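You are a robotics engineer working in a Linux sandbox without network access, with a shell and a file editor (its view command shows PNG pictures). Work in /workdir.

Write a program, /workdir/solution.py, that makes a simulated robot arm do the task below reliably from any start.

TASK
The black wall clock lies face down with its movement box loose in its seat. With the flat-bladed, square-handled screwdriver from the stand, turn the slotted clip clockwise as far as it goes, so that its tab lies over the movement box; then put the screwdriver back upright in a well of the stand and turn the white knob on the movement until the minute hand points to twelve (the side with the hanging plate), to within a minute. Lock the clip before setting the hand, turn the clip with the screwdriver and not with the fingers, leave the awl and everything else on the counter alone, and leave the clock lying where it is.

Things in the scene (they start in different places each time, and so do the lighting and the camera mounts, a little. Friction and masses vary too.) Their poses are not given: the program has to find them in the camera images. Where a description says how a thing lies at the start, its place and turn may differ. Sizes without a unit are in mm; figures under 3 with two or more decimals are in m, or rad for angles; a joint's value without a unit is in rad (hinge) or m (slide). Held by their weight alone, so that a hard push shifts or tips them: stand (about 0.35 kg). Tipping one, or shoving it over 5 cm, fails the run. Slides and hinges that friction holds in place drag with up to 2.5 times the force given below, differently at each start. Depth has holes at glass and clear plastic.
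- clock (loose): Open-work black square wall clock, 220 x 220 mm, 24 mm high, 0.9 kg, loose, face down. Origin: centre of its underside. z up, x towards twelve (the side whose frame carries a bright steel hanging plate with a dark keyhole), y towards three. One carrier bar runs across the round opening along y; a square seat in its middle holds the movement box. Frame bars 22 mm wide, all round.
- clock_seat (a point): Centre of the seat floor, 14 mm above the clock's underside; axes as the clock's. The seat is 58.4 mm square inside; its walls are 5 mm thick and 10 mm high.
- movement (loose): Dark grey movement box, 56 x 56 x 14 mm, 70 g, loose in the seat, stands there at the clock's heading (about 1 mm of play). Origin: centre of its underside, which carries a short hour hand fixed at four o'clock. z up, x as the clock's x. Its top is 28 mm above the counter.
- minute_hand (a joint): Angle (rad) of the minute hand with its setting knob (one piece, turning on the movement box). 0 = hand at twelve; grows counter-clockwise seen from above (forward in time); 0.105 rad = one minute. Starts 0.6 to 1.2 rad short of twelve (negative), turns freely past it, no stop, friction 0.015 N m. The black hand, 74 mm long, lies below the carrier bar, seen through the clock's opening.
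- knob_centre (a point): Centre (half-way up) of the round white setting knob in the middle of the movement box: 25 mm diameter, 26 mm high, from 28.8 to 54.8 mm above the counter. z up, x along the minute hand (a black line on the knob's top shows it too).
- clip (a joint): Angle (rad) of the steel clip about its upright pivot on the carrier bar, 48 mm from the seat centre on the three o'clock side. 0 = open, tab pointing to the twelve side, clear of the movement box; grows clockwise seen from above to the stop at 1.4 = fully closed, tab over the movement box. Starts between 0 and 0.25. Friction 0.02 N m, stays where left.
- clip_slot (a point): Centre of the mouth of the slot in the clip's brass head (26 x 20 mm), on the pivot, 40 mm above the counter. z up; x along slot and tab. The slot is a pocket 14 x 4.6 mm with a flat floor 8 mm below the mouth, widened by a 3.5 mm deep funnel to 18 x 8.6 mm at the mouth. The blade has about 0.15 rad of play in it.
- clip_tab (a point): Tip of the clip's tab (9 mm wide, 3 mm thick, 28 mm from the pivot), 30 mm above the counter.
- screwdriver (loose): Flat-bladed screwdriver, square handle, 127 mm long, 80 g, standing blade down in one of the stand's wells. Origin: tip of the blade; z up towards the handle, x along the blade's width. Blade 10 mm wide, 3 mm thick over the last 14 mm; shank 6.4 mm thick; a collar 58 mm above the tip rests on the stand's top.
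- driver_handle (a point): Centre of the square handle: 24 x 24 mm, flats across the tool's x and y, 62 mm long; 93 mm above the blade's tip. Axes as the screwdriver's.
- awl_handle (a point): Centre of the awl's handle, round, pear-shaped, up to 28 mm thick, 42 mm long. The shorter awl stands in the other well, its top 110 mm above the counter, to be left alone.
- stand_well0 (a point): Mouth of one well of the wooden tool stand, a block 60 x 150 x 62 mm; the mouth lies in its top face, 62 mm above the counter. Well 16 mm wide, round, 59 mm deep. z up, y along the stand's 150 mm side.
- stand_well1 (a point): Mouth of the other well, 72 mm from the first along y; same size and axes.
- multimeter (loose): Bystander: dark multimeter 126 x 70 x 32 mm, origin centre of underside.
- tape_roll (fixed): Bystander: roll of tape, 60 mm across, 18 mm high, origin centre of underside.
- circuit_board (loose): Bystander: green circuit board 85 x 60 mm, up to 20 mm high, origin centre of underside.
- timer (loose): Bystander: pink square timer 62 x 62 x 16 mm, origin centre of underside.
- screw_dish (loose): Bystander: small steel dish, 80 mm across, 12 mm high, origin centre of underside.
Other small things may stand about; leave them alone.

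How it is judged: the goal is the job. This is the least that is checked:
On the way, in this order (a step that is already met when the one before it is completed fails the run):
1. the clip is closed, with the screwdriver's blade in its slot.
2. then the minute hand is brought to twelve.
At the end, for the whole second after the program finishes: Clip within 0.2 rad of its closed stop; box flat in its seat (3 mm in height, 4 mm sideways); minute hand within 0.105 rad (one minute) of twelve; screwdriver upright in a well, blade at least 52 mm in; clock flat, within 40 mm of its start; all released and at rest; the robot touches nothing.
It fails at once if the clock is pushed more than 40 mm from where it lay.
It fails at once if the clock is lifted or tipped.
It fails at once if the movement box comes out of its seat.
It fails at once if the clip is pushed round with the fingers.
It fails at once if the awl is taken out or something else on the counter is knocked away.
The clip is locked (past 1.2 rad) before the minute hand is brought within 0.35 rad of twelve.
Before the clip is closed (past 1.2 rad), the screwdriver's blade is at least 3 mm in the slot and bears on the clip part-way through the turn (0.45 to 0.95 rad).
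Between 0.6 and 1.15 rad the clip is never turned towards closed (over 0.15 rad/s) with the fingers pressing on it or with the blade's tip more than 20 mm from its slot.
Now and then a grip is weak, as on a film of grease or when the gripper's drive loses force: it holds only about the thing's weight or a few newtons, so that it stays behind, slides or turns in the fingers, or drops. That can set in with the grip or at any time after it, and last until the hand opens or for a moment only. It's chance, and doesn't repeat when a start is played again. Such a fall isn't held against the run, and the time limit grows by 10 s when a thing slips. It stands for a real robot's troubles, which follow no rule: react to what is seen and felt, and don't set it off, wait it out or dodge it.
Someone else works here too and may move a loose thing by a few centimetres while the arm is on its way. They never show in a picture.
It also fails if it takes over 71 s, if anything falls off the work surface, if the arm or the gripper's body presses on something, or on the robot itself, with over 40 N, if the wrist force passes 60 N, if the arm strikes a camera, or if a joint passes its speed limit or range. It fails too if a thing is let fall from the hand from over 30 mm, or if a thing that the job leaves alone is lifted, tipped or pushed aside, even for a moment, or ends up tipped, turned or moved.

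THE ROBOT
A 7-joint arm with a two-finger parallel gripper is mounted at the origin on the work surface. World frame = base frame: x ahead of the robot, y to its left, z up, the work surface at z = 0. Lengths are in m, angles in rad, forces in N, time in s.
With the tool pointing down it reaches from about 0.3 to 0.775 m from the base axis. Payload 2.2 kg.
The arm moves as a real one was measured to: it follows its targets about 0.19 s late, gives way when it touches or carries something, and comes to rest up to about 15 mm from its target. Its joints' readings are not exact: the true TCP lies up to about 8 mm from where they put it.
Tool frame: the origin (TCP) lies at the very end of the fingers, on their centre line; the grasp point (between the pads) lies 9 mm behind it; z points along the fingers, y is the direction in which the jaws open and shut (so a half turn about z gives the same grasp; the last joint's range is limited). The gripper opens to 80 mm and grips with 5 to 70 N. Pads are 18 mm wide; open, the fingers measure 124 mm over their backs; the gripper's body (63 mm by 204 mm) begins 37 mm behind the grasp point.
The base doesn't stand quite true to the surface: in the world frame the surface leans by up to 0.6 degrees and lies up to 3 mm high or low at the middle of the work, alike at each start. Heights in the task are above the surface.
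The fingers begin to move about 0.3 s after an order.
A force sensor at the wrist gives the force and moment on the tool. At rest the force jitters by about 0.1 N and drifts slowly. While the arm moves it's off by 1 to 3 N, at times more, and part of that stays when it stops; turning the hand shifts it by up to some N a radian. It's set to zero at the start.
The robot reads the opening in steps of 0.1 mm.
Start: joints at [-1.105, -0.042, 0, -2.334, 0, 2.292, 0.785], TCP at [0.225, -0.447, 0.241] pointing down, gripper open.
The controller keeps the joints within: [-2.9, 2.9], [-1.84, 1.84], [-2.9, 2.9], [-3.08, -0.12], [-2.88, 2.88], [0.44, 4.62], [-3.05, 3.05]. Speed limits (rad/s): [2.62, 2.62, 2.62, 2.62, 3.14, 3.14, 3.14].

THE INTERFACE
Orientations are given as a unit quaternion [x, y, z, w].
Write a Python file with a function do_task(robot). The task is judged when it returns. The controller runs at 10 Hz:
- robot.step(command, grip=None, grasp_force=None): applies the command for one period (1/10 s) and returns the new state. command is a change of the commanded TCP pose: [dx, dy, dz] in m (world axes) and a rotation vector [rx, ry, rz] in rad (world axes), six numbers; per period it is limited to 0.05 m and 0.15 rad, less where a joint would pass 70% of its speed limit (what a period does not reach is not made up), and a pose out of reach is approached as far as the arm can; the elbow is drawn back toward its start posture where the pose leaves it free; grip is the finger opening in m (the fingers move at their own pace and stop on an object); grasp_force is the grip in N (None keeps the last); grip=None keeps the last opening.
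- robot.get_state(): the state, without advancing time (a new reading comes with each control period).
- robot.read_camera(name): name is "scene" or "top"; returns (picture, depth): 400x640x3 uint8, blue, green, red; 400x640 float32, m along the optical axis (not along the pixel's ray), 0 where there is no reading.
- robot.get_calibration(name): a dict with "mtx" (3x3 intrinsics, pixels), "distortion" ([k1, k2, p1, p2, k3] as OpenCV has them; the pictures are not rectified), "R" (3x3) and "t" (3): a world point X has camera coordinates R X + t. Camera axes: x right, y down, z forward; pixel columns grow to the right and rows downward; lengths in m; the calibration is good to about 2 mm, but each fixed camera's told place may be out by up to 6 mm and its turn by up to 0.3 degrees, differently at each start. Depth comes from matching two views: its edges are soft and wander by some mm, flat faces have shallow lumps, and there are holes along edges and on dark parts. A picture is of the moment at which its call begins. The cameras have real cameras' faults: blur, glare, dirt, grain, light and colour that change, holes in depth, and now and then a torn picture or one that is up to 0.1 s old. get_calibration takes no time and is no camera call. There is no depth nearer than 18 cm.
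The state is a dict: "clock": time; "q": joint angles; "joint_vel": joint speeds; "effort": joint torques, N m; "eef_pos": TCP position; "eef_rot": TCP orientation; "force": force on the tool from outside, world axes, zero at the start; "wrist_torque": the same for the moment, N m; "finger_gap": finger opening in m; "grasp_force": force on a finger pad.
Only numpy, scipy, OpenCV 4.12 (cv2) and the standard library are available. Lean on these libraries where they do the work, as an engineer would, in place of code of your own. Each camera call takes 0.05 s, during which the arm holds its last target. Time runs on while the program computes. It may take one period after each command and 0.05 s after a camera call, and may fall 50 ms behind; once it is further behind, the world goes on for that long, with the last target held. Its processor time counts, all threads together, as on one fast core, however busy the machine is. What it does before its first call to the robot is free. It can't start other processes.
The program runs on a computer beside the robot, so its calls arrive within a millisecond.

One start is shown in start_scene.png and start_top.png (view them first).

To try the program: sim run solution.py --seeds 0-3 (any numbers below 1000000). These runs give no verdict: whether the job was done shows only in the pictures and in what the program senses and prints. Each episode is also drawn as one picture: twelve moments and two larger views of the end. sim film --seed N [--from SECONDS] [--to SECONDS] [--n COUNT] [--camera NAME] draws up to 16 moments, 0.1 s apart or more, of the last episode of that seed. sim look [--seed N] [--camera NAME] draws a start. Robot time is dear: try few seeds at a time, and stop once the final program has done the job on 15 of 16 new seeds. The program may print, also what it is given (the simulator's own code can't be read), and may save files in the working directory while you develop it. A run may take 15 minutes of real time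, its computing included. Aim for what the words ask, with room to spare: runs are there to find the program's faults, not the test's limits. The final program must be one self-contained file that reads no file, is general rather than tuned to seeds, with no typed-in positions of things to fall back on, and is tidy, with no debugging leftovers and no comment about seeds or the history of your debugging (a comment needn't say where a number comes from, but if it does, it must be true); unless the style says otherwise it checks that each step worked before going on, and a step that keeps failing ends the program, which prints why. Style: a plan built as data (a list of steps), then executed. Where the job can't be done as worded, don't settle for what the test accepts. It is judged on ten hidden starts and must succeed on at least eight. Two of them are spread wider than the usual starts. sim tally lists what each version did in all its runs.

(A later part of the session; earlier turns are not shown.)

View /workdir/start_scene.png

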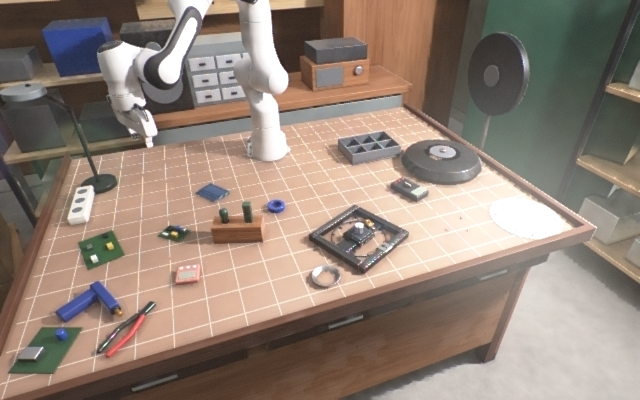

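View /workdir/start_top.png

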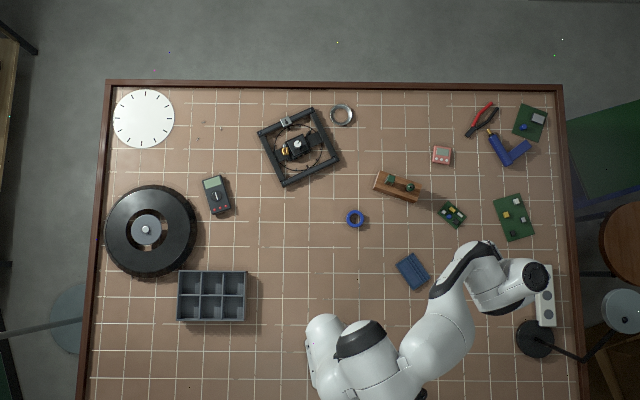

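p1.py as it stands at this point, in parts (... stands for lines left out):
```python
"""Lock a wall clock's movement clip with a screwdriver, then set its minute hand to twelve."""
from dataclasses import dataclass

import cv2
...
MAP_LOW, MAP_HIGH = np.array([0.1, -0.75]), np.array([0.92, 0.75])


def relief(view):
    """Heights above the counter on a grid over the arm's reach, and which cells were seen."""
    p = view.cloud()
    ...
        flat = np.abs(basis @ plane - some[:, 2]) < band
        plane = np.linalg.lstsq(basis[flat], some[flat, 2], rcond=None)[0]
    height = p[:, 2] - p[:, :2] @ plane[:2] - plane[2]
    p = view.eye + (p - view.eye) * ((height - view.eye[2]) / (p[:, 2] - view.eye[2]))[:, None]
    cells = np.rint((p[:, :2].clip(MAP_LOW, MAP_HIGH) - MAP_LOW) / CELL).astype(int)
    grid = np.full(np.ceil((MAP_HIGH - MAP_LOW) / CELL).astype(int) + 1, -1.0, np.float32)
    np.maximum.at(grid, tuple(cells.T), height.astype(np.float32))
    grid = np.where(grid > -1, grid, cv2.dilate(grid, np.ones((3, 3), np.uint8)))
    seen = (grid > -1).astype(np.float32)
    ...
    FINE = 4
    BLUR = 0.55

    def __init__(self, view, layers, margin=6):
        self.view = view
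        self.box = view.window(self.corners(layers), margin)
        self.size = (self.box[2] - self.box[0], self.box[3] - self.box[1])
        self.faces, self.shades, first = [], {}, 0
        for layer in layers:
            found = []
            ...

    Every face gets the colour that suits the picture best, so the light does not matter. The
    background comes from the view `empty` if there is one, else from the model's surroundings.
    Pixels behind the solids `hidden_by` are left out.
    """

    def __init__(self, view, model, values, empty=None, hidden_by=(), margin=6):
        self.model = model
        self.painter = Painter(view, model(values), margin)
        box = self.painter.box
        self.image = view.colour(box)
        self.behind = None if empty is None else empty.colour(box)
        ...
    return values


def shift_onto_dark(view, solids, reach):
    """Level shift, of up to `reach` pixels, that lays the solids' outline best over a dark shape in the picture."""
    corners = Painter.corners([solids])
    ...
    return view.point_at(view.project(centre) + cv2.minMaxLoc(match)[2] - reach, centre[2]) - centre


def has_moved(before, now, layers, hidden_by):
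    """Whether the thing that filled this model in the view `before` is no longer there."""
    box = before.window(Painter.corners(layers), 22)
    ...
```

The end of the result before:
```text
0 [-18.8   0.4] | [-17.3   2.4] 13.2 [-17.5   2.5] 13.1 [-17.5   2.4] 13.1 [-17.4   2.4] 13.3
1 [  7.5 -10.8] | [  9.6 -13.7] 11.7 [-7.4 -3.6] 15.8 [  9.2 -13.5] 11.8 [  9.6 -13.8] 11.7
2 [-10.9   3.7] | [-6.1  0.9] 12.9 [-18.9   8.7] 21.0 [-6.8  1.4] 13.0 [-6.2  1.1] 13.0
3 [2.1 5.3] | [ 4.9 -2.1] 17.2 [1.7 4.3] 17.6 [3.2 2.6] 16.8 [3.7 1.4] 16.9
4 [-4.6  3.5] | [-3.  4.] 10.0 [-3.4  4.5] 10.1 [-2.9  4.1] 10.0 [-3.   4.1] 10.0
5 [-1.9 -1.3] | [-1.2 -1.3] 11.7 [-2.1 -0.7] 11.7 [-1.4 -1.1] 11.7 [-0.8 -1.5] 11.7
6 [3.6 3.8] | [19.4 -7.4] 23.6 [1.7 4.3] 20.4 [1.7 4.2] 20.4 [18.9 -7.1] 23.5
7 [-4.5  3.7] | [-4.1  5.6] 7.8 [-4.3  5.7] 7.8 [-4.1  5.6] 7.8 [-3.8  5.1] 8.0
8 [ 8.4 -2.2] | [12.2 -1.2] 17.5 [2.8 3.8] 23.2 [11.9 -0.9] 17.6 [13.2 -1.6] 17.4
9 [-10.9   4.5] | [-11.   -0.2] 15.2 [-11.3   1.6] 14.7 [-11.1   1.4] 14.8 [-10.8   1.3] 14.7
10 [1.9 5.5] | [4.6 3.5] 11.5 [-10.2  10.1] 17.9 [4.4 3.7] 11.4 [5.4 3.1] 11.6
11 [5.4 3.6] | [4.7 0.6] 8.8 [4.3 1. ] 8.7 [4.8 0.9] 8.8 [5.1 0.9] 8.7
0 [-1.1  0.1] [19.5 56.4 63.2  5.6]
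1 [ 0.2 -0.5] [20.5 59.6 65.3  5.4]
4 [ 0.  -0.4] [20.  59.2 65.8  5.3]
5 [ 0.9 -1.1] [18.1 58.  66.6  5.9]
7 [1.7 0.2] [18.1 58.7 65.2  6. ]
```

```bash
cd /workdir; python3 - <<'E'
s=open('p1.py').read()
a=s.index("def shift_onto_dark");b=s.index("def has_moved");s=s[:a]+s[b:]
s=s.replace('''def wrap(''','''def attitude(yaw, lean):
    """A turn about the vertical, and a lean of the z axis towards the turned x axis."""
    c, s = np.cos(lean), np.sin(lean)
    return rot_z(yaw) @ np.array([[c, 0.0, s], [0.0, 1.0, 0.0], [-s, 0.0, c]])


def wrap(''',1)
s=s.replace('''def relief(view):''','''def cell_of(points):
    return tuple(np.rint((points[..., :2].clip(MAP_LOW, MAP_HIGH) - MAP_LOW) / CELL).astype(int).T)


def relief(view):''').replace('''    cells = np.rint((p[:, :2].clip(MAP_LOW, MAP_HIGH) - MAP_LOW) / CELL).astype(int)
''','').replace("tuple(cells.T)","cell_of(p)")
s=s.replace("    p = view.eye + (p -","    # Slide each point along its line of sight, so that the counter comes to lie at z = 0.\n    p = view.eye + (p -")
open('p1.py','w').write(s)

s=open('p2.py').read()
a=s.index("def fit_clock");b=s.index("def read_tab")
s=s[:a]+'''def fit_clock(view, pose, tab):
    return fit([Comparison(view, lambda v: clock_model(v, tab), pose)], pose, [MM, MM, 0.01])


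def find_clock(view, tab, near=None):
    """The clock's pose in a view from above."""
    pose, unexplained = match_relief(*relief(view), clock_relief, np.radians(np.arange(0, 90, 6)), near)
    if unexplained > 0.95:
        raise Trouble("the clock is not to be seen")
    if near is not None:
        return fit_clock(view, np.r_[pose[:2], near[2] + wrap(pose[2] - near[2], np.pi / 2)], tab)
    pose = fit_clock(view, pose, tab)
    turns = [pose + [0, 0, k * np.pi / 2] for k in range(4)]
    return fit_clock(view, min(turns, key=lambda p: Comparison(view, lambda v: clock_model(v, tab), p).misfit(p)), tab)


def find_clock_aslant(view, above, tab):
    """The clock's pose in a slanting view, given its pose as seen from above."""
    rough, _ = match_relief(*relief(view), clock_relief, [above[2]], above)
    picture = Comparison(view, lambda v: clock_model(v, tab), rough)
    nearer = rot_z(view.bearing_from(rough))[:, 0] * MM
    fits = [fit([picture], rough + d * nearer, [MM, MM, 0.01], [0.03, 0.03, 0.003], rounds=14) for d in (-2, 7)]
    return np.mean(fits, axis=0) if np.linalg.norm((fits[0] - fits[1])[:2]) < 3 * MM else min(fits, key=picture.misfit)


'''+s[b:]
s=s.replace("BLADE_PLAY = 0.15\n","")
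s=s.replace('circle(5.8, 6), 14, 57)','circle(5.7, 6), 14, 58.5)').replace('circle(21), 57, 62)','circle(19.3), 58.5, 65)').replace("21.5), 62, 123)","21.5), 65, 123)").replace("10), 65, 116","10), 67, 116")
s=s.replace("rotation = Rotation.from_rotvec([0, hold[2], 0]).as_matrix()","rotation = attitude(0.0, hold[2])")
s=s.replace("offset, hold, touched):","offset, hold, doubt, touched):").replace("[4 * MM, 4 * MM, MM, MM, 0.015] + [(0.1","[4 * MM, 4 * MM, doubt * MM, doubt * MM, doubt * 0.012] + [(0.1")
s=s.replace('''    Once the tip has touched''','''    doubt scales how far the hold may differ from the one given.
    Once the tip has touched''')
s=s.replace('''# ---------------------------------------------------------------- the arm
''','''def greenness(picture):
    return np.log((picture[..., 1] + 10) / (np.maximum(picture[..., 0], picture[..., 2]) + 10))


def spot_fallen_driver(top, before):
    """Roughly where the handle's centre lies: the greenest new spot in the view from above."""
    heights, seen = relief(top)
    cells = np.dstack([MAP_LOW + np.dstack(np.indices(heights.shape)) * CELL, np.full(heights.shape, 0.02)])
    now, earlier = (cv2.GaussianBlur(view.sample(cells), (0, 0), 1) for view in (top, before))
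    new = greenness(now) - cv2.dilate(greenness(earlier), np.ones((3, 3), np.uint8))
    score = cv2.GaussianBlur(np.minimum(new, greenness(now) - np.median(greenness(earlier))) * seen, (0, 0), 3)
    score[(cv2.blur(heights, (3, 3)) < 8 * MM) | (cv2.blur(seen, (15, 15)) < 0.8)] = 0
    cell = np.unravel_index(score.argmax(), score.shape)
    log('green', score[cell], cells[cell])  #DBG
    if score[cell] < 0.04:
        raise Trouble("the fallen screwdriver is not to be seen")
    height = ndimage.maximum_filter(cv2.blur(heights, (3, 3)), 3)[cell]
    return top.point_at(top.project(cells[cell]), max(height - 10 * MM, HANDLE_WIDTH / 2))


def fit_fallen_driver(views, empties, shifts, rough):
    """(x, y, z of the handle's centre, yaw, lean); in each view the tool appears displaced by that view's shift."""
    def picture(view, empty, shift):
        def model(v):
            rotation = attitude(v[3], v[4])
            return [sum((moved(layer, rotation, v[:3] + shift - HANDLE_CENTRE * rotation[:, 2]) for layer in part), [])
                    for part in (SHAFT, [HANDLE[0], HANDLE[1][:1]])]

        return lambda values: Comparison(view, model, values, empty, around=rough + shift + cube)

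    def scored(values):
        return np.prod([p(values).misfit(values) for p in pictures]), tuple(values)

    def refined(values):
        for _ in range(2):
            values = fit([p(values) for p in pictures], values, [MM, MM, MM, 0.03, 0.03], rounds=4)
        return values

    cube = 0.1 * np.array([[1, 0, 0], [-1, 0, 0], [0, 1, 0], [0, -1, 0]])
    pictures = [picture(*each) for each in zip(views, empties, shifts)]
    steepest = np.arccos(min(rough[2] / HANDLE_CENTRE, 0.95))
    leans = [np.pi / 2] if rough[2] < 18 * MM else np.linspace(steepest, np.pi / 2, 3)
    starts = sorted(scored(np.r_[rough, yaw, lean]) for yaw in np.radians(np.arange(0, 360, 15)) for lean in leans)
    best = np.array(starts[0][1])
    starts = [best, best + [0, 0, 0, np.pi, 0], np.array(starts[1][1])]
    return np.array(min(scored(refined(start)) for start in starts)[1])


# ---------------------------------------------------------------- the arm
''').replace("COLLAR, DRIVER_LENGTH, HANDLE_WIDTH = 58 * MM, 127 * MM, 24 * MM","COLLAR, HANDLE_CENTRE, DRIVER_LENGTH, HANDLE_WIDTH = 58 * MM, 93 * MM, 127 * MM, 24 * MM")
a=s.index("class Arm:")
s=s[:a]+'''class Arm:
    """Steers a point fixed in the hand. A goal is (x, y, z of that point, the hand's yaw, the hand's lean)."""

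    def __init__(self, robot):
        self.robot = robot
        self.state = robot.get_state()
        self.command = self.hand()
        self.integral, self.error = np.zeros(6), np.zeros(6)
        self.point = np.zeros(3)
        self.goals = [np.r_[self.position, self.command.yaw, 0.0]] * 4
        self.jaws = {}
        self.watch = None  # called after every period
        self.recent = [self.wrench()]
        self.tares, self.turning_offset = [], np.zeros(2)
        self.tare()

    def hand(self, offset=0.0):
        rotation = Rotation.from_quat(self.state["eef_rot"]).as_matrix() * [1, -1, -1]
        return Hand(self.state["eef_pos"] + offset, rotation, self.state["finger_gap"])

    @property
    def goal(self):
        return self.goals[-1]

    @property
    def position(self):
        hand = self.hand()
        return hand.position + hand.rotation @ self.point

    @property
    def yaw(self):
        return self.goal[3] + wrap(self.hand().yaw - self.goal[3])

    def steer(self, point):
        """Steer this point of the hand from now on, starting from where it is."""
        self.point = point
        self.halt()

    def halt(self):
        self.goals = [np.r_[self.position, self.yaw, self.goal[4]]] * 4

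    def wrench(self):
        return np.array([*self.state["force"], self.state["wrist_torque"][2]])

    def tare(self):
        """Zero the wrist sensor, and learn from all zeros so far how its offset turns with the hand."""
        self.tares.append((rot_z(self.yaw)[:2, :2], np.mean(self.recent, axis=0)))
        turns = np.vstack([turn - self.tares[0][0] for turn, _ in self.tares] + [0.1 * np.eye(2)])
        forces = np.concatenate([zero[:2] for _, zero in self.tares] + [np.zeros(2)])
        self.turning_offset = np.linalg.lstsq(turns, forces, rcond=None)[0]

    def load(self):
        """Force (3) and moment about the vertical on the tool since the last tare."""
        turn, zero = self.tares[-1]
        return self.wrench() - zero - [*((rot_z(self.yaw)[:2, :2] - turn) @ self.turning_offset), 0, 0]

    def friction_lead(self, motion):
        """How far the command must lead for the arm's springs to overcome its joints' friction in this motion."""
        at_point, at_flange = jacobian(self.state["q"], self.position), jacobian(self.state["q"])
        stiffness = at_flange.T * FLANGE_STIFFNESS @ at_flange + np.diag(JOINT_STIFFNESS)
        friction = JOINT_FRICTION * np.tanh(np.linalg.pinv(at_point) @ motion / 0.0015)
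        return at_point @ np.linalg.solve(stiffness, friction)

    def step(self, goal):
        """One period: PID on the goal that is due by now, which fades out at speed, plus the friction lead."""
        due = 0.3 * self.goals[-2] + 0.7 * self.goals[-3]
        error = np.r_[due[:3] - self.position, rotation_vector(attitude(*due[3:]) @ self.hand().rotation.T)]
        advance = np.r_[goal[:3] - self.goal[:3], rotation_vector(attitude(*goal[3:]) @ attitude(*self.goal[3:]).T)]
        calm = 1 / (1 + (np.linalg.norm((self.goal - self.goals[0]) * [1, 1, 1, 0, 0.3]) / (18 * MM)) ** 2)
        self.integral[:3] += calm * (0.1 * error[:3] + 0.14 * MM * np.tanh(error[:3] / (0.2 * MM)))
        self.integral[3:] += calm * 0.06 * error[3:].clip(-0.02, 0.02)
        lead = self.integral + self.friction_lead(advance + error * np.repeat([0.75, 0.33], 3))
        lead[:3] += calm * (0.1 * error + 0.6 * (error - self.error))[:3]
        self.error = error

        rotation = Rotation.from_rotvec(lead[3:]).as_matrix() @ attitude(*goal[3:])
        shift = limited(goal[:3] + lead[:3] - rotation @ self.point - self.command.position, 0.049)
        turn = limited(rotation_vector(rotation @ self.command.rotation.T), 0.149)
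        self.command.position = self.command.position + shift
        self.command.rotation = Rotation.from_rotvec(turn).as_matrix() @ self.command.rotation
        self.state = self.robot.step(np.r_[shift, turn], **self.jaws)
        self.jaws = {}
        self.goals = self.goals[1:] + [goal]
        self.recent = self.recent[-2:] + [self.wrench()]
        if self.watch:
            self.watch()

    def wait(self, seconds):
        for _ in range(round(seconds / PERIOD)):
            self.step(self.goal)

    def settle(self, tolerance):
        """Wait, for about a second at most, until the point rests this close to its goal."""
        self.wait(0.2)
        for _ in range(9):
            before = self.position
            self.step(self.goal)
            near = np.linalg.norm((self.goal[:3] - self.position) * [1, 1, 0.4]) < tolerance
            if near and np.linalg.norm(self.position - before) < tolerance / 2 and abs(self.goal[3] - self.yaw) < 0.03:
                return

    def move(self, position, yaw=None, lean=None, via=(), speed=0.05, tolerance=None):
        """Travel to a position, rounding the corners at the points `via`; settle if a tolerance is given."""
        start = self.goal
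        turns = np.array([0.0 if new is None else new - old for new, old in zip((yaw, lean), start[3:])])
        corners = np.array([start[:3], *via, position])
        along = np.r_[0, np.cumsum(np.linalg.norm(np.diff(corners, axis=0), axis=1))]
        count = int(max(along[-1] / speed, np.linalg.norm(turns / [1.3, 0.7])) / PERIOD) + 1
        blend = int(min(2 + along[-1] / 0.04 + abs(turns) @ [1, 5], 5))
        share = np.clip(np.arange(2 - blend, count + blend) / count, 0, 1)
        path = np.column_stack([np.interp(share * along[-1], along, c) for c in corners.T]
                               + [start[3:] + share[:, None] * turns])
        for goal in np.lib.stride_tricks.sliding_window_view(path, blend, axis=0).mean(2):
            heading = limited(goal[:3] - self.goal[:3], 0.1 * MM) / (0.1 * MM)
            self.step(goal)
            if self.load()[:3] @ heading < -COLLISION_FORCE:
                self.halt()
                raise Trouble("the hand ran into something")
        if tolerance:
            self.settle(tolerance)

    def rise(self, height, speed=0.05):
        self.move(self.goal[:3] + height * UP, speed=speed)

    def give_way(self):
        """A small level change of the goal that eases a sideways force."""
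        force = self.load()[:2]
        return np.r_[limited(0.25 * MM * (force - limited(force, 0.8)), 0.6 * MM), 0, 0, 0]

    def lower(self, lowest, slow_from=np.inf, force=2.5):
        """Go down until something bears this force (True) or the height `lowest` is reached (False)."""
        met = False
        while not met and self.position[2] > lowest and self.goal[2] > lowest - 0.03:
            drop = np.clip(0.25 * (self.goal[2] - slow_from) + 1.6 * MM, 1.6 * MM, 7 * MM)
            self.step(self.goal - [0, 0, drop, 0, 0] + self.give_way())
            met = self.load()[2] > force + (1.5 if drop > 3 * MM else 0.0)  # the sensor is noisier at speed
        self.goals = [np.r_[self.goal[:2], self.position[2], self.goal[3:]]] * 4
        return met

    def twist(self, yaw, speed, moment=np.inf):
        """Turn on the spot, giving way sideways; True if the resisting moment grew by this much on the way."""
        sense = np.sign(yaw - self.goal[3])
        before = np.mean(self.recent, axis=0)[3]
        while abs(yaw - self.goal[3]) > 1e-6:
            turn = sense * min(speed * PERIOD, abs(yaw - self.goal[3]))
            self.step(self.goal + [0, 0, 0, turn, 0] + self.give_way())
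            if sense * (before - self.wrench()[3]) > moment:
                self.halt()
                return True
        return False

    def set_jaws(self, opening, force=None):
        """Order the fingers to an opening; the order goes out with the next step."""
        self.jaws = {"grip": opening, "grasp_force": force}

    def work_jaws(self, opening, force=None):
        """Order the fingers to an opening and wait until they stand still; returns their gap."""
        self.set_jaws(opening, force)
        gaps = []
        while len(gaps) < 5 or (len(gaps) < 20 and abs(gaps[-1] - gaps[-2]) > 0.3 * MM):
            self.step(self.goal + self.give_way())
            gaps.append(self.state["finger_gap"])
        return gaps[-1]


'''
s=s.replace("PERIOD = 0.1\n","PERIOD = 0.1\nCOLLISION_FORCE = 14.0\n")
open('p2.py','w').write(s)
s=open('p1.py').read()
s=s.replace('''    def __init__(self, view, layers, margin=6):
        self.view = view
        self.box = view.window(self.corners(layers), margin)
''','''    def __init__(self, view, layers, box):
        self.view, self.box = view, box
''').replace('''margin=6):
        self.model = model
        self.painter = Painter(view, model(values), margin)
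        box = self.painter.box
''','''margin=6, around=None):
        self.model = model
        layers = model(values)
        box = view.window(Painter.corners(layers) if around is None else around, margin)
        self.painter = Painter(view, layers, box)
        self.colours = self.error = None
''').replace("    Pixels behind the solids `hidden_by` are left out.\n","    Pixels behind the solids `hidden_by` are left out. The window spans the model, or the points `around`.\n")
open('p1.py','w').write(s)
E
cat > p3.py <<'E'
# ---------------------------------------------------------------- the job

def log(*a): pass  #DBG
TIME_LIMIT, TIME_FOR_A_SLIP = 71.0, 10.0
OPENING = 48 * MM
DRIVER_FORCE, KNOB_FORCE = 40.0, 20.0
CARRY_HEIGHT = 0.14  # of the blade's tip: over the awl
CLEAR_HEIGHT = 0.18  # of the empty fingers: over the standing screwdriver
HANDLE_TOP = WELL[2] - COLLAR + DRIVER_LENGTH
KNOB_GRIP = np.array([0.0, 0.0, 38.0]) * MM
KNOB_WIDTH = 25 * MM
# The box can turn a little in its seat along with the knob, so the hand is set just past the frame's twelve.
MINUTE_AIM = 0.015


class Dropped(Trouble):
    """The screwdriver is no longer in the hand."""


class PoorGrip(Trouble):
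    """The screwdriver is still in the hand, but should be gripped afresh."""


@dataclass
class Site:
    """The clock or the stand. The cameras and the arm disagree by millimetres, so each has its own figures."""
    above: np.ndarray  # pose according to the top camera
    pose: np.ndarray  # pose according to the scene camera
    offset: np.ndarray  # where the scene camera puts a point here, minus where the arm puts it
    seen: View  # the scene camera's view in which the pose was measured
    empty: View  # the scene camera's latest view of the place without the arm

    @property
    def disparity(self):
        return (self.pose - self.above) * [1, 1, 0]

    def for_arm(self, point):
        return place(self.pose, point) - self.offset

    def facing(self, yaw):
        """The yaw nearest to this one at which the scene camera sees between the fingers."""
        askance = wrap(yaw - self.seen.bearing_from(self.pose), np.pi)
        return yaw - askance + np.clip(askance, -0.25, 0.25)


def wrist_yaw(yaw, position, preferred=0.0, period=np.pi):
    """Of the yaws equal to this one, that nearest to `preferred`, counted from the position's bearing."""
    middle = np.arctan2(position[1], position[0]) + preferred
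    return middle + wrap(yaw - middle, period)


class Job:
    def __init__(self, robot):
        self.robot = robot
        self.arm = Arm(robot)
        self.home = self.arm.goal
        self.deadline = TIME_LIMIT
        self.clock = self.stand = None
        self.top = None  # the top camera's latest view of the clock
        self.tab = TAB_OPEN
        self.clip_closed = False
        self.well = None  # mouth of the screwdriver's well in the stand's frame
        self.driver = None  # pose of the screwdriver while it stands there, according to the scene camera
        self.hold = None  # how it sits in the hand while it is held, see driver_in_hand
        self.hold_in_doubt = False
        self.blade_turn = 0.0  # of the blade's width from the hand's x axis
        self.sightings = []

    # ------------------------------------------------------------ looking

    def look(self, camera, frames=4):
        view = View(self.robot.get_calibration(camera), [self.robot.read_camera(camera) for _ in range(frames)])
        self.arm.state = self.robot.get_state()
        return view

    def look_around(self):
        return self.look("top", 5), self.look("scene", 5)

    def locate_clock(self, top, scene):
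        old = self.clock
        above = find_clock(top, self.tab, old and old.above)
        self.top, self.tab = top, read_tab(top, above)
        if old and np.linalg.norm((above - old.above)[:2]) < 5 * MM:
            pose = old.pose + above - old.above
        else:
            pose = find_clock_aslant(scene, above, self.tab)
        self.clock = Site(above, pose, old.offset if old else 0.6 * (pose - above) * [1, 1, 0], scene, scene)
        log('clock', above[:2] / MM, above[2], (pose - above) / MM, self.tab)  #DBG

    def locate_stand(self, top, scene):
        old, with_driver = self.stand, self.hold is None
        above = fit_stand(top, find_stand(top, old and old.above[2]), with_driver)
        pose = fit_stand(scene, above + (old or self.clock).disparity, with_driver)
        self.stand = Site(above, pose, (old or self.clock).offset, scene, scene)
        if with_driver:
            self.driver = fit_standing_driver((top, scene), (above, pose))
            log('stand', above[:2] / MM, above[2], (pose - above) / MM, self.driver[2] - above[2], (self.driver[:2] - place(pose, WELL)[:2]) / MM)  #DBG
        if self.well is None:
            self.well = np.r_[self.driver[:2] - pose[:2], WELL[2]] @ rot_z(pose[2])

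    def locate_again(self, site):
        """Swing the arm out of both cameras' sight of a site, towards the other one, and find the site anew."""
        other, locate = (self.stand, self.locate_clock) if site is self.clock else (self.clock, self.locate_stand)
        here, there = (np.arctan2(s.pose[1], s.pose[0]) for s in (site, other))
        bearing = here + np.copysign(0.7, there - here)
        yaw = np.clip(self.arm.goal[3], bearing - 1.8, bearing + 3.4)
        self.travel(rot_z(bearing) @ [0.5, 0, self.safe_height], yaw, tolerance=None)
        self.arm.wait(0.2)
        locate(*self.look_around())

    def look_closely(self, site):
        """The scene camera's view of the hand at a site, provided that the site is still where it was."""
        view = self.look("scene")
        hand = self.arm.hand(site.offset)
        hidden_by = moved([HAND_BODY] + fingers(hand.gap), hand.rotation, hand.position)
        if self.hold is not None:
            hidden_by += sum(held_driver(hand, 0.0, self.hold) + standing_driver(place(self.stand.pose, WELL)), [])
        if site is self.clock:
            name, model = "clock", clock_model(site.pose, self.tab)
        else:
            name, model = "stand", stand_model(site.pose, self.hold is None)
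        if has_moved(site.seen, view, model, hidden_by):
            self.locate_again(site)
            raise Trouble(f"the {name} has been moved")
        return view

    def sight_driver(self, site, touched=False):
        self.sightings.append((self.look_closely(site), self.arm.hand()))
        doubt = 3.0 if self.hold_in_doubt else 0.8
        site.offset, self.hold = fit_held_driver(self.sightings, site.empty, site.offset, self.hold, doubt, touched)
        self.arm.steer(driver_in_hand(self.hold)[0])
        log('sight', site.offset / MM, self.hold / MM)  #DBG

    def touched(self, site, height):
        """The steered point rests at a known height: that settles the offset along the camera's line of sight."""
        ray = self.arm.hand(site.offset).position - site.seen.eye
        site.offset = site.offset + ray / ray[2] * (height - self.arm.position[2] - site.offset[2])
        log('touched', site.offset / MM)  #DBG

    # ------------------------------------------------------------ moving and holding

    @property
    def safe_height(self):
        return CLEAR_HEIGHT if self.hold is None else CARRY_HEIGHT

    @property
    def upright(self):
        """The hand's lean at which whatever it holds is upright."""
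        return 0.0 if self.hold is None else -self.hold[2]

    def travel(self, position, yaw, lean=None, tolerance=2 * MM):
        """Go up, across above the tools in the stand, and down."""
        start = self.arm.goal
        height = self.safe_height if np.linalg.norm(position[:2] - start[:2]) > 0.02 else position[2]
        via = [[*p[:2], max(p[2], height)] for p in (start, position)]
        self.arm.move(position, yaw, self.upright if lean is None else lean, via, 0.36, tolerance)

    def take_hold(self, hold, in_doubt):
        self.hold, self.hold_in_doubt = np.array(hold), in_doubt
        self.arm.steer(driver_in_hand(self.hold)[0])
        self.arm.watch = self.watch_grip

    def let_go(self):
        self.hold = self.arm.watch = None
        self.arm.steer(np.zeros(3))
        self.arm.work_jaws(OPENING)

    def grip_is_weak(self):
        return self.arm.state["grasp_force"] < 0.8 * DRIVER_FORCE

    def watch_grip(self):
        if self.arm.state["finger_gap"] < HANDLE_WIDTH - 6 * MM:
            raise Dropped("the screwdriver has slipped out of the fingers")
        if self.grip_is_weak() and not self.hold_in_doubt: log('WEAK', self.arm.state["grasp_force"])  #DBG
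        self.hold_in_doubt |= self.grip_is_weak()

    def clip_trouble(self, message):
        """A failure at the clip; it is put down to the grip if that is weak or has let the handle turn."""
        turned = self.arm.state["finger_gap"] > HANDLE_WIDTH + 1.5 * MM
        return (PoorGrip if turned or self.grip_is_weak() else Trouble)(message)

    # ------------------------------------------------------------ the steps

    def survey(self):
        views = self.look_around()
        self.locate_clock(*views)
        self.locate_stand(*views)

    def reach_driver(self):
        """Centre the open fingers on the handle by sight, and lower them until the palm feels its top."""
        arm, stand = self.arm, self.stand
        top = np.r_[self.driver[:2], HANDLE_TOP]
        yaw = wrist_yaw(self.driver[2], top)
        arm.set_jaws(OPENING)
        self.travel(top + 24 * MM * UP - stand.offset, stand.facing(yaw))
        view = self.look_closely(stand)
        stand.offset = stand.offset + spot_pads(view, stand.empty, arm.hand(stand.offset))
        log('pads', stand.offset / MM)  #DBG
        arm.move(top + 12 * MM * UP - stand.offset, yaw, speed=0.06, tolerance=2 * MM)
        arm.tare()
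        seated = top[2] - PALM - stand.offset[2]
        if not arm.lower(seated - 14 * MM, seated + 6 * MM) or arm.position[2] > seated + 14 * MM:
            arm.rise(0.05, 0.15)
            self.locate_again(stand)
            raise Trouble("the palm did not meet the top of the handle")
        self.touched(stand, top[2] - PALM)
        arm.rise(2 * MM)
        arm.move(top + (2 * MM - PALM) * UP - stand.offset, speed=0.04, tolerance=MM)

    def grip_driver(self):
        """Close on the handle's flats and draw the tool out; a handle caught askew shows as too wide a gap."""
        arm, stand = self.arm, self.stand
        excess = arm.work_jaws(0.0, DRIVER_FORCE) - HANDLE_WIDTH
        skew = min(excess / (13 * MM), 0.5)
        for yaw in (arm.goal[3] + skew, arm.goal[3] - skew):
            log('gap', excess / MM, arm.state['grasp_force'])  #DBG
            if excess < 1.2 * MM and not self.grip_is_weak():
                break
            arm.work_jaws(OPENING)
            arm.move(arm.goal[:3], yaw)
            excess = arm.work_jaws(0.0, DRIVER_FORCE) - HANDLE_WIDTH
        if abs(excess) > 1.5 * MM:
            self.let_go()
            arm.rise(0.05, 0.15)
            self.locate_again(stand)
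            raise Trouble("the fingers did not close on the handle's flats")
        self.take_hold([0, arm.position[2] + stand.offset[2] + PALM - HANDLE_TOP, 0], in_doubt=False)
        self.clock.offset = stand.offset + self.clock.disparity - stand.disparity
        arm.rise(0.07, 0.12)

    def feel_clip(self):
        """Sight the tool over the clip, and rest the blade crosswise on the clip's head to learn its height."""
        arm, clock = self.arm, self.clock
        mouth = clock.for_arm(SLOT_MOUTH)
        across = wrist_yaw(clock.above[2] - self.tab - self.blade_turn - np.pi / 2, mouth, -0.1)
        self.travel(mouth + 42 * MM * UP, clock.facing(across))
        self.sightings = []
        self.sight_driver(clock)
        self.stand.empty = self.sightings[0][0]
        if self.hold[1] > 28 * MM:
            raise PoorGrip("the screwdriver has slid to the ends of the fingers")
        mouth = clock.for_arm(SLOT_MOUTH)
        arm.move(mouth + 16 * MM * UP, across, self.upright, speed=0.06, tolerance=3 * MM)
        if self.hold_in_doubt:
            self.sight_driver(clock)
            mouth = clock.for_arm(SLOT_MOUTH)
            arm.move(mouth + 12 * MM * UP, across, self.upright, tolerance=3 * MM)
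        arm.tare()
        if not arm.lower(mouth[2] - 14 * MM, mouth[2] + 6 * MM):
            raise self.clip_trouble("the blade did not meet the clip's head")
        self.touched(clock, SLOT_MOUTH[2])
        self.sight_driver(clock, touched=True)
        arm.rise(10 * MM)
        arm.move(clock.for_arm(SLOT_MOUTH) + 10 * MM * UP, across + np.pi / 2, self.upright, tolerance=2 * MM)
        self.sight_driver(clock, touched=True)

    def probe_slot(self, mouth, yaw):
        """Lower the blade at a spot, rocking it if it sticks part-way; returns the depth reached."""
        arm = self.arm
        lowest = mouth[2] - SLOT_DEPTH - 4 * MM
        arm.move(mouth + 4 * MM * UP, yaw, self.upright, speed=0.04, tolerance=0.8 * MM)
        arm.tare()
        arm.lower(lowest, force=4.0)
        for turn in (0.12, -0.12, 0.0):
            if 1.5 * MM < mouth[2] - arm.position[2] < SLOT_DEPTH - 2 * MM:
                arm.twist(yaw + turn, 0.8)
                arm.lower(lowest, force=6.0)
        log('SLOT', (arm.position - self.clock.for_arm(SLOT_MOUTH)) @ rot_z(yaw) / MM, arm.load(), yaw)  #DBG
        return mouth[2] - arm.position[2]

    def seat_blade(self):
        """Put the blade into the slot, trying the neighbouring spots if it lands on the rim."""
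        arm, clock = self.arm, self.clock
        mouth = clock.for_arm(SLOT_MOUTH)
        yaw = arm.yaw + wrap(clock.above[2] - self.tab - self.blade_turn - arm.yaw, np.pi)
        # The scene camera is least sure along its line of sight, so the spots that way come first.
        sight = rot_z(clock.seen.bearing_from(mouth))[:, 0]
        spots = [rot_z(yaw + self.blade_turn) @ [along * MM, across * MM, 0]
                 for along in (0, -5, 5) for across in (0, -3.5, 3.5, -7, 7)]
        arm.tare()
        arm.move([*mouth[:2], arm.goal[2]], yaw, self.upright)
        if arm.lower(mouth[2] + 6 * MM):
            # The blade stops higher than it did crosswise: it lies the other way in the hand and was in the slot then.
            self.blade_turn = np.pi / 2 - self.blade_turn
            self.touched(clock, SLOT_MOUTH[2])
            mouth, yaw = clock.for_arm(SLOT_MOUTH), yaw - np.pi / 2
            arm.rise(5 * MM)
        for spot in sorted(spots, key=lambda s: s @ s - 0.8 * (s @ sight) ** 2)[:7]:
            depth = self.probe_slot(mouth + spot, yaw)
            if -2.5 * MM < depth - SLOT_DEPTH < 3 * MM:
                return
            arm.rise(max(depth, 0) + 4 * MM)
        raise self.clip_trouble("the blade did not find the slot")

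    def turn_clip(self):
        """Turn clockwise until the stop is felt, turn back to free the blade, and draw it out."""
        arm, clock = self.arm, self.clock
        closed = arm.goal[3] + self.tab - TAB_CLOSED
        arm.halt()
        arm.rise(MM)
        entered = arm.position
        if not arm.twist(closed - 0.25, 0.8, moment=0.22):
            arm.twist(closed - 0.6, 0.3, moment=0.07)
        log('STOP', arm.yaw - closed, arm.load(), (arm.position - self.clock.for_arm(SLOT_MOUTH)) @ rot_z(closed) / MM)  #DBG
        self.slot_miss = (clock.for_arm(SLOT_MOUTH) - (entered + arm.position) / 2) * [1, 1, 0]
        self.tab = TAB_CLOSED
        arm.twist(np.clip(closed - 0.1, arm.yaw + 0.15, arm.yaw + 0.4), 1.0)
        arm.wait(0.1)
        arm.rise(20 * MM, 0.06)

    def check_clip(self):
        self.locate_again(self.clock)
        if not self.clip_closed:
            raise self.clip_trouble(f"the clip is {TAB_CLOSED - self.tab:.2f} rad short of its stop")
        self.clock.offset = self.clock.offset + self.slot_miss

    def return_driver(self):
        """Sight the tool over its well, feed it in until the collar rests, and let go."""
        if self.hold is None:
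            return
        arm, stand = self.arm, self.stand
        mouth = stand.for_arm(self.well)
        if abs(self.upright) > 0.3:  # the hand must lean towards the arm's base, and square to the stand
            yaw = wrist_yaw(stand.above[2], mouth, 0.0 if self.upright < 0 else np.pi)
        else:
            yaw = stand.facing(wrist_yaw(stand.above[2], mouth))
        self.sightings = []
        if self.hold_in_doubt:
            self.travel(mouth + 70 * MM * UP, stand.facing(yaw) + np.copysign(0.9, np.pi / 2 - yaw))
            self.sight_driver(stand)
            arm.move(stand.for_arm(self.well) + 55 * MM * UP, yaw, self.upright, speed=0.1)
        self.travel(stand.for_arm(self.well) + 25 * MM * UP, yaw)
        self.sight_driver(stand)
        mouth = stand.for_arm(self.well)
        for along, across in ((0, 0), (4, 0), (-4, 0), (8, 0), (-8, 0), (0, 5), (0, -5)):
            spot = rot_z(stand.seen.bearing_from(mouth)) @ [along * MM, across * MM, 6 * MM]
            arm.move(mouth + spot, yaw, self.upright, tolerance=MM)
            arm.tare()
            if not arm.lower(mouth[2] - 5 * MM):
                arm.lower(mouth[2] - COLLAR - 10 * MM, mouth[2] - COLLAR + 5 * MM)
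            depth = mouth[2] - arm.position[2]
            log('WELL', (arm.position - mouth) / MM, arm.load())  #DBG
            if depth > COLLAR - 10 * MM:
                self.driver = np.r_[(arm.position + stand.offset)[:2], arm.yaw]
                self.let_go()
                arm.rise(0.05, 0.15)
                return
            arm.rise(max(depth, 0) + 6 * MM, 0.06)
        self.hold_in_doubt = True
        raise Trouble("the blade did not find the well")

    def recover_driver(self):
        """After a slip: find the screwdriver, and unless it stands in its well, pick it up by the handle."""
        arm = self.arm
        self.deadline = TIME_LIMIT + TIME_FOR_A_SLIP
        self.hold = arm.watch = None
        arm.steer(np.zeros(3))
        arm.set_jaws(OPENING)
        self.travel(self.home[:3], 0.0, tolerance=None)
        top, scene = self.look_around()
        if ndimage.maximum_filter(relief(top)[0], 5)[cell_of(place(self.stand.above, WELL))] > HANDLE_TOP - 0.025:
            self.locate_stand(top, scene)
            return

        rough = spot_fallen_driver(top, self.top)
        sites = self.clock, self.stand
        nearness = [1 / (np.linalg.norm(site.above[:2] - rough[:2]) + MM) for site in sites]
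        disparity = np.average([site.disparity for site in sites], axis=0, weights=nearness)
        offset = np.average([site.offset for site in sites], axis=0, weights=nearness)
        *centre, heading, tilt = fit_fallen_driver((top, scene), (self.top, self.clock.seen), (0, disparity), rough)
        log('FALLEN', rough, np.array(centre), heading, tilt)  #DBG
        centre = centre + disparity - offset

        # The hand takes part of the tool's tilt now, as far as the arm reaches, and the rest at the stand.
        outward = max(rot_z(heading)[:2, 0] @ centre[:2] / np.linalg.norm(centre[:2]), 0.01)
        lean = np.clip((0.76 - np.linalg.norm(centre[:2])) / (0.3 * outward), 0.0, 0.4 * tilt)
        yaw = wrist_yaw(heading, centre, 0.5)
        sense = np.cos(yaw - heading)
        grip = centre - PADS * attitude(heading, lean)[:, 2]
        self.travel(grip + 45 * MM * UP, yaw, sense * lean, tolerance=3 * MM)
        arm.tare()
        if arm.lower(grip[2], grip[2] + 5 * MM):
            arm.rise(MM)
        gap = arm.work_jaws(0.0, DRIVER_FORCE) if arm.position[2] < grip[2] + 10 * MM else 0.0
        log('PICK', gap, (arm.position - grip) / MM, arm.state['q'])  #DBG
        if not HANDLE_WIDTH - 2 * MM < gap < HANDLE_WIDTH + 9 * MM:
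            arm.work_jaws(OPENING)
            raise Trouble("the fingers did not get hold of the fallen screwdriver")
        hand, pitch = arm.hand(), sense * (tilt - lean)
        x, _, z = (centre - hand.position) @ hand.rotation - PADS * UP
        along = x * np.sin(pitch) + z * np.cos(pitch)
        self.take_hold([0.0, HANDLE_CENTRE - along - (DRIVER_LENGTH - PALM + PADS), pitch], in_doubt=True)
        self.stand.empty = scene
        arm.rise(0.05, 0.12)

    def turn_knob(self):
        """Grip the knob with the fingers clear of the clip, and turn it by what the minute hand lacks."""
        arm, clock = self.arm, self.clock
        turn = MINUTE_AIM - read_minute(self.top, clock.above)
        knob = clock.for_arm(KNOB_GRIP)
        self.travel(knob + 38 * MM * UP, wrist_yaw(clock.above[2] + np.pi / 2, knob, 0.3) - turn / 2)
        self.look_closely(clock)
        arm.tare()
        if arm.lower(knob[2], knob[2]):
            if arm.position[2] > knob[2] + 10 * MM:
                self.locate_again(clock)
                raise Trouble("the fingers met something on the way down to the knob")
            arm.rise(6 * MM)
        gap = arm.work_jaws(0.0, KNOB_FORCE)
        log('knob', turn, gap, arm.state['grasp_force'], arm.load(), (arm.position - knob) / MM)  #DBG
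        gripped = abs(gap - KNOB_WIDTH) < 3 * MM
        if gripped:
            arm.halt()
            arm.twist(arm.yaw + turn, 0.8)
            arm.wait(0.2)
        arm.work_jaws(OPENING)
        arm.rise(22 * MM, 0.12)
        if not gripped:
            self.locate_again(clock)
            raise Trouble("the fingers did not close on the knob")

    def check_hand(self):
        if self.arm.state["clock"] > self.deadline - 4.5:
            print("No time is left to check the minute hand.")
            self.arm.rise(20 * MM, 0.1)
            return
        self.locate_again(self.clock)
        minute = read_minute(self.top, self.clock.above)
        if abs(minute - MINUTE_AIM) > 0.045:
            raise Trouble(f"the minute hand is {minute:+.2f} rad from twelve")
        print(f"The clip is {TAB_CLOSED - self.tab:+.2f} rad from its stop, the hand {minute:+.3f} rad from twelve.")


# ---------------------------------------------------------------- the plan

@dataclass(frozen=True)
class Step:
    name: str
    action: Callable
    retry_from: Callable = None  # the action to go back to if this one fails; by default itself
    tries: int = 4


PUT_BACK = Step("put the screwdriver back", Job.return_driver)
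PLAN = [
    Step("survey the counter", Job.survey),
    Step("reach for the screwdriver", Job.reach_driver),
    Step("take the screwdriver", Job.grip_driver, retry_from=Job.reach_driver),
    Step("feel for the clip", Job.feel_clip),
    Step("seat the blade", Job.seat_blade, retry_from=Job.feel_clip, tries=2),
    Step("turn the clip", Job.turn_clip, retry_from=Job.feel_clip),
    Step("check the clip", Job.check_clip, retry_from=Job.feel_clip, tries=3),
    PUT_BACK,
    Step("turn the knob", Job.turn_knob),
    Step("check the minute hand", Job.check_hand, retry_from=Job.turn_knob),
]
# Steps that bring the screwdriver back to its well after a mishap with the grip.
REMEDIES = {
    PoorGrip: [PUT_BACK],
    Dropped: [Step("recover the screwdriver", Job.recover_driver, tries=3), PUT_BACK],
}


def plan_from(action):
    return PLAN[[step.action for step in PLAN].index(action):]


def do_task(robot):
    job = Job(robot)
    failures = Counter()
    pending = PLAN
    while pending:
        step = pending[0]
        try:
            step.action(job)
            pending = pending[1:]
        except Trouble as trouble:
            failures[step] += 1
            if failures[step] >= step.tries:
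                print(f"Giving up: could not {step.name} in {step.tries} tries: {trouble}.")
                return
            print(f"Could not {step.name}: {trouble}.")
            if type(trouble) in REMEDIES:
                pending = REMEDIES[type(trouble)] + plan_from(Job.turn_knob if job.clip_closed else Job.reach_driver)
            elif step.retry_from:
                pending = plan_from(step.retry_from)
E
python3 - <<'E'
s=open('/workdir/p3.py').read()
s=s.replace("        self.clip_closed = False\n","        self.slot_miss = np.zeros(3)  # from where the blade felt the slot to where it was seen\n")
s=s.replace('''    # ------------------------------------------------------------ looking
''','''    @property
    def clip_closed(self):
        return self.tab > TAB_CLOSED - 0.15

    # ------------------------------------------------------------ looking
''').replace("preferred=0.0, period=np.pi","preferred=0.0").replace("wrap(yaw - middle, period)","wrap(yaw - middle, np.pi)").replace("Of the yaws equal to this one, that nearest","Of the two yaws that give this grasp, the one nearer")
open('/workdir/p3.py','w').write(s)
s=open('/workdir/p1.py').read()
s=s.replace("from dataclasses","from collections import Counter\nfrom collections.abc import Callable\nfrom dataclasses")
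open('/workdir/p1.py','w').write(s)
E
sed -i 's/precision=3/precision=2/' tail.py; sh mk.sh; ./run.sh dev.py 6 r;  ./run.sh dev.py 8-11 r
```

```text
seed 6: ran (46.11 s, 2.11 s of it while the program computed)
  peaks (forces smoothed over 0.04 s; joint_speed as a share of its limit): {'wrist_N': 4.08, 'joint_speed': 0.47}
  printed:
      1.0 clock [632.32 234.24] 4.133 [ 1.87  4.13 -4.81] 0.457
      1.3 stand [ 545.34 -354.38] 0.248 [ 7.66  3.89 -5.8 ] 0.158 [-0.17  0.57]
      3.7 pads [4.34 5.   0.  ]
      6.2 touched [8.15 5.11 3.01]
      7.9 gap 0.09 38.842
     11.9 sight [1.11 2.86 3.01] [-0.37  1.4  -4.26]
     13.7 touched [-1.9   4.76  0.4 ]
     14.0 sight [-2.61  4.45 -0.1 ] [ -0.34   0.9  -10.03]
     16.6 sight [-3.07  4.49 -0.45] [ -0.59   0.55 -11.  ]
     19.7 SLOT [ 0.24 -1.95 -7.48] [ 0.19 -1.03  4.01 -0.01] 0.534
     22.6 STOP -0.461 [-0.01 -0.15 -1.01  0.2 ] [ 1.98 -0.02 -6.57]
     26.4 clock [632.34 234.17] 4.132 [ 1.87  4.13 -4.81] 1.603
     28.6 sight [8.52 5.32 3.01] [ -0.32   0.76 -10.56]
     32.2 WELL [  0.63  -0.89 -56.87] [-1.09  0.3   3.33  0.01]
     38.6 knob 1.152 0.025 19.987 [-0.06  0.17  0.24 -0.  ] [ 0.64  0.53 -1.15]
     44.4 clock [632.44 234.05] 4.131 [ 1.87  4.13 -4.81] 1.585
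    The clip is -0.01 rad from its stop, the hand +0.016 rad from twelve.
seed 6 drawn, picture: /workdir/pics/film_28_6.png
1 run
seed 8: ran (48.71 s, 2.41 s of it while the program computed)
  peaks (forces smoothed over 0.04 s; joint_speed as a share of its limit): {'wrist_N': 5.25, 'joint_speed': 0.39}
  printed:
      1.1 clock [599.61 104.2 ] 0.924 [11.92 -0.91  0.94] 0.318
      1.3 stand [ 512.42 -215.32] 2.96 [17.83  3.03 -7.61] -0.014 [2.38 0.09]
      3.7 pads [12.52  6.29  0.  ]
      6.2 touched [16.88  6.14  3.12]
      7.9 gap -0.24 39.971
      9.7 WEAK 12.653
     11.6 slipped? [12.59  0.63 -1.9   5.43 -8.1  -0.03] 8.176 8.203
     11.7 sight [13.87 -0.21  3.12] [ -3.33   5.03 -12.11]
     12.8 sight [14.28 -0.94  3.12] [ -2.68   4.41 -13.15]
     14.2 touched [12.42 -0.11  1.82]
     14.5 sight [11.77 -0.2   1.68] [ -2.52   4.28 -17.  ]
     17.2 sight [11.53 -0.31  1.16] [ -2.94   3.75 -33.8 ]
     19.8 SLOT [0.46 0.17 0.21] [-0.91 -0.13  4.48  0.01] 0.606
     22.1 SLOT [ 0.82 -3.72 -7.2 ] [-0.84 -0.38  5.22 -0.  ] 0.606
     25.0 STOP -0.43 [ 0.29  2.15 -0.05  0.09] [ 3.58  0.25 -6.26]
     28.7 clock [599.69 104.03] 0.925 [11.92 -0.91  0.94] 1.558
     30.8 slipped? [ 19.99   6.59  -3.59   3.83 -51.25   0.26] 8.478 8.613
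     30.9 sight [19.25  6.67  3.12] [ -3.44   3.67 -36.05]
     33.3 sight [20.41  6.07  3.12] [ -2.81   2.74 -37.45]
     36.3 WELL [  0.07   0.05 -55.7 ] [-1.01  0.25  5.05  0.  ]
     42.2 knob 0.636 0.025 19.999 [-0.24  0.18  0.59 -0.02] [0.94 0.08 0.11]
     47.0 clock [599.55 104.18] 0.925 [11.92 -0.91  0.94] 1.565
    The clip is +0.01 rad from its stop, the hand -0.012 rad from twelve.
seed 9: ran (49.56 s, 2.66 s of it while the program computed)
  peaks (forces smoothed over 0.04 s; joint_speed as a share of its limit): {'wrist_N': 4.75, 'joint_speed': 0.46}
  printed:
      1.0 clock [630.88 193.43] 4.837 [-11.04   1.39   3.39] 0.309
      1.3 stand [ 469.4  -293.03] -0.328 [-0.25  1.5  18.45] 0.201 [-0.94 -0.62]
      3.6 pads [0.05 8.7  0.  ]
      6.2 touched [4.54 8.63 3.21]
      7.8 gap -0.13 39.502
      8.3 WEAK 8.974
     11.7 slipped? [-4.72  7.5  -1.5   5.92 -8.37 -0.02] 7.121 7.21
     11.8 sight [-4.09  7.38  3.21] [ -2.9   5.  -29.7]
     12.9 slipped? [ -3.83   6.03  -3.55   7.74 -31.02   0.    -0.  ] 6.883 6.831
     13.0 sight [-4.26  7.12  3.21] [ -2.85   6.64 -11.67]
     14.5 touched [-4.12  7.03  3.32]
     14.8 sight [-3.81  6.81  3.64] [ -3.17   6.96 -12.18]
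     17.3 slipped? [ -3.08   6.52  -1.26   4.82 -25.65   0.     0.     0.     0.11] 4.279 4.05
     17.5 sight [-5.33  7.44  2.46] [ -1.28   5.78 -17.11]
     19.6 SLOT [ 0.28 -0.55  0.14] [-1.51 -0.31  5.73  0.01] 1.386
     22.3 SLOT [ 0.48 -4.31 -7.1 ] [-1.32 -0.24  4.89  0.  ] 1.386
     25.3 STOP -0.46 [-0.66 -1.15  0.99  0.17] [ 4.49 -1.79 -6.11]
     29.0 clock [630.88 193.53] 4.837 [-11.04   1.39   3.39] 1.629
     30.6 slipped? [  4.91   9.85  -1.4    4.14 -67.89  -0.79] 9.718 9.487
     30.7 sight [4.12 9.98 3.21] [ 0.96  4.21 17.64]
     32.9 slipped? [ 5.81  7.66  0.36  7.19 66.6   0.    0.  ] 8.539 8.423
     33.0 sight [6.4  8.76 3.21] [ 3.81  1.25 32.01]
     36.6 WELL [ -0.16   0.43 -54.85] [-1.37  2.14  8.46 -0.02]
     42.8 knob 0.72 0.025 20.0 [-0.17  0.1   1.09 -0.02] [ 1.24  0.41 -0.84]
     47.8 clock [630.97 193.5 ] 4.837 [-11.04   1.39   3.39] 1.623
    The clip is -0.05 rad from its stop, the hand -0.022 rad from twelve.
seed 10: ran (47.91 s, 2.81 s of it while the program computed)
  peaks (forces smoothed over 0.04 s; joint_speed as a share of its limit): {'wrist_N': 4.8, 'joint_speed': 0.44}
  printed:
      1.0 clock [657.61 104.48] 1.179 [5.02 3.61 4.72] 0.344
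      1.3 stand [ 450.24 -255.65] 3.019 [11.33  4.26  7.42] 0.316 [ 0.48 -0.4 ]
      3.6 pads [ 7.17 10.36  0.  ]
      6.3 touched [12.09 10.42  3.51]
      7.9 gap -0.24 39.957
      8.4 WEAK 12.652
     11.8 slipped? [ 5.    8.31 -0.13  9.42 24.02  0.01] 6.25 6.513
     11.8 sight [4.73 8.27 3.51] [ 0.64  6.79 32.01]
     12.9 sight [4.36 7.93 3.51] [ 1.6   7.84 52.5 ]
     14.2 touched [2.83 8.65 2.3 ]
     14.5 sight [2.9  8.31 2.5 ] [ 1.86  8.04 42.24]
     17.0 slipped? [ 3.48  8.17  2.61  6.29 -0.57  0.    0.    0.    1.1 ] 3.835 4.475
     17.3 sight [2.07 8.83 1.83] [2.42 7.37 8.21]
     19.9 SLOT [ 0.08 -1.9  -7.61] [-0.35 -0.75  4.46  0.  ] 0.835
     23.1 STOP -0.52 [0.15 0.17 1.13 0.12] [ 1.87 -0.14 -6.31]
     26.9 clock [657.84 104.51] 1.181 [5.02 3.61 4.72] 1.557
     29.0 slipped? [12.99 11.42  2.65  6.27 -5.13 -0.72] 6.154 6.005
     29.1 sight [12.93 11.49  3.51] [2.89 6.12 3.82]
     31.2 slipped? [11.84 10.54  5.25  4.44 28.86  0.    0.01] 4.486 4.5
     31.4 sight [11.79 10.93  3.51] [ 4.46  5.   22.81]
     34.5 WELL [  0.36  -0.07 -55.75] [0.01 0.04 2.63 0.  ]
     40.7 knob 1.029 0.025 20.0 [ 0.23 -0.02  0.38 -0.  ] [ 1.2   0.31 -1.01]
     46.1 clock [658.02 104.56] 1.181 [5.02 3.61 4.72] 1.56
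    The clip is +0.01 rad from its stop, the hand -0.007 rad from twelve.
seed 11: ran (47.21 s, 2.61 s of it while the program computed)
  peaks (forces smoothed over 0.04 s; joint_speed as a share of its limit): {'wrist_N': 4.58, 'joint_speed': 0.4}
  printed:
      1.0 clock [550.62  87.93] 4.673 [ 4.93 -4.62 -1.  ] 0.239
      1.3 stand [ 461.67 -319.94] 3.142 [ 9.89 -3.95  0.36] 0.256 [ 0.36 -0.01]
      3.7 pads [-1.64  1.1   0.  ]
      6.3 touched [2.98 1.55 3.38]
      7.9 gap -0.24 39.76
      8.8 WEAK 8.221
     11.8 slipped? [ -2.08  -0.11  -1.91   6.37 -17.87  -0.  ] 4.661 4.628
     11.8 sight [-2.31 -0.38  3.38] [ -0.35   3.04 -16.15]
     13.0 slipped? [ -0.91  -2.21  -2.57   6.26 -34.38   0.    -0.01] 3.674 3.675
     13.1 sight [-1.87 -1.18  3.38] [ -0.48   3.6  -14.49]
     14.1 touched [-8.07  1.33 -1.51]
     14.5 sight [-6.59  0.65 -0.27] [ -1.44   4.85 -60.16]
     17.0 slipped? [-6.41  1.2  -0.93  4.29 -0.28  0.    0.    0.    0.4 ] 2.02 2.13
     17.2 sight [-5.21  0.18  0.8 ] [ -3.1    5.91 -67.71]
     19.8 SLOT [ 2.24 -1.8  -6.91] [0.5  0.48 4.83 0.02] 1.293
     22.7 STOP -0.399 [-0.24 -2.77  1.01  0.16] [ 4.25 -1.84 -6.21]
     26.3 clock [550.54  88.61] 4.674 [ 4.93 -4.62 -1.  ] 1.644
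     28.4 sight [4.52 3.15 3.38] [ -3.63   6.07 -46.35]
     30.6 slipped? [ 4.45  2.21 -1.62  8.12 -6.24  0.    0.  ] 4.491 4.494
     30.7 sight [5.08 2.62 3.38] [ -0.49   5.71 -15.49]
     34.1 WELL [  0.01   0.2  -56.18] [-1.98  1.92  9.33  0.  ]
     40.2 knob 1.029 0.025 19.999 [ 0.13 -0.09  1.39  0.01] [ 1.    0.31 -0.01]
     45.5 clock [550.45  88.12] 4.682 [ 4.93 -4.62 -1.  ] 1.635
    The clip is -0.06 rad from its stop, the hand +0.006 rad from twelve.
seed 8 drawn, picture: /workdir/pics/film_32_8.png
seed 9 drawn, picture: /workdir/pics/film_32_9.png
seed 10 drawn, picture: /workdir/pics/film_32_10.png
seed 11 drawn, picture: /workdir/pics/film_32_11.png
4 run
```

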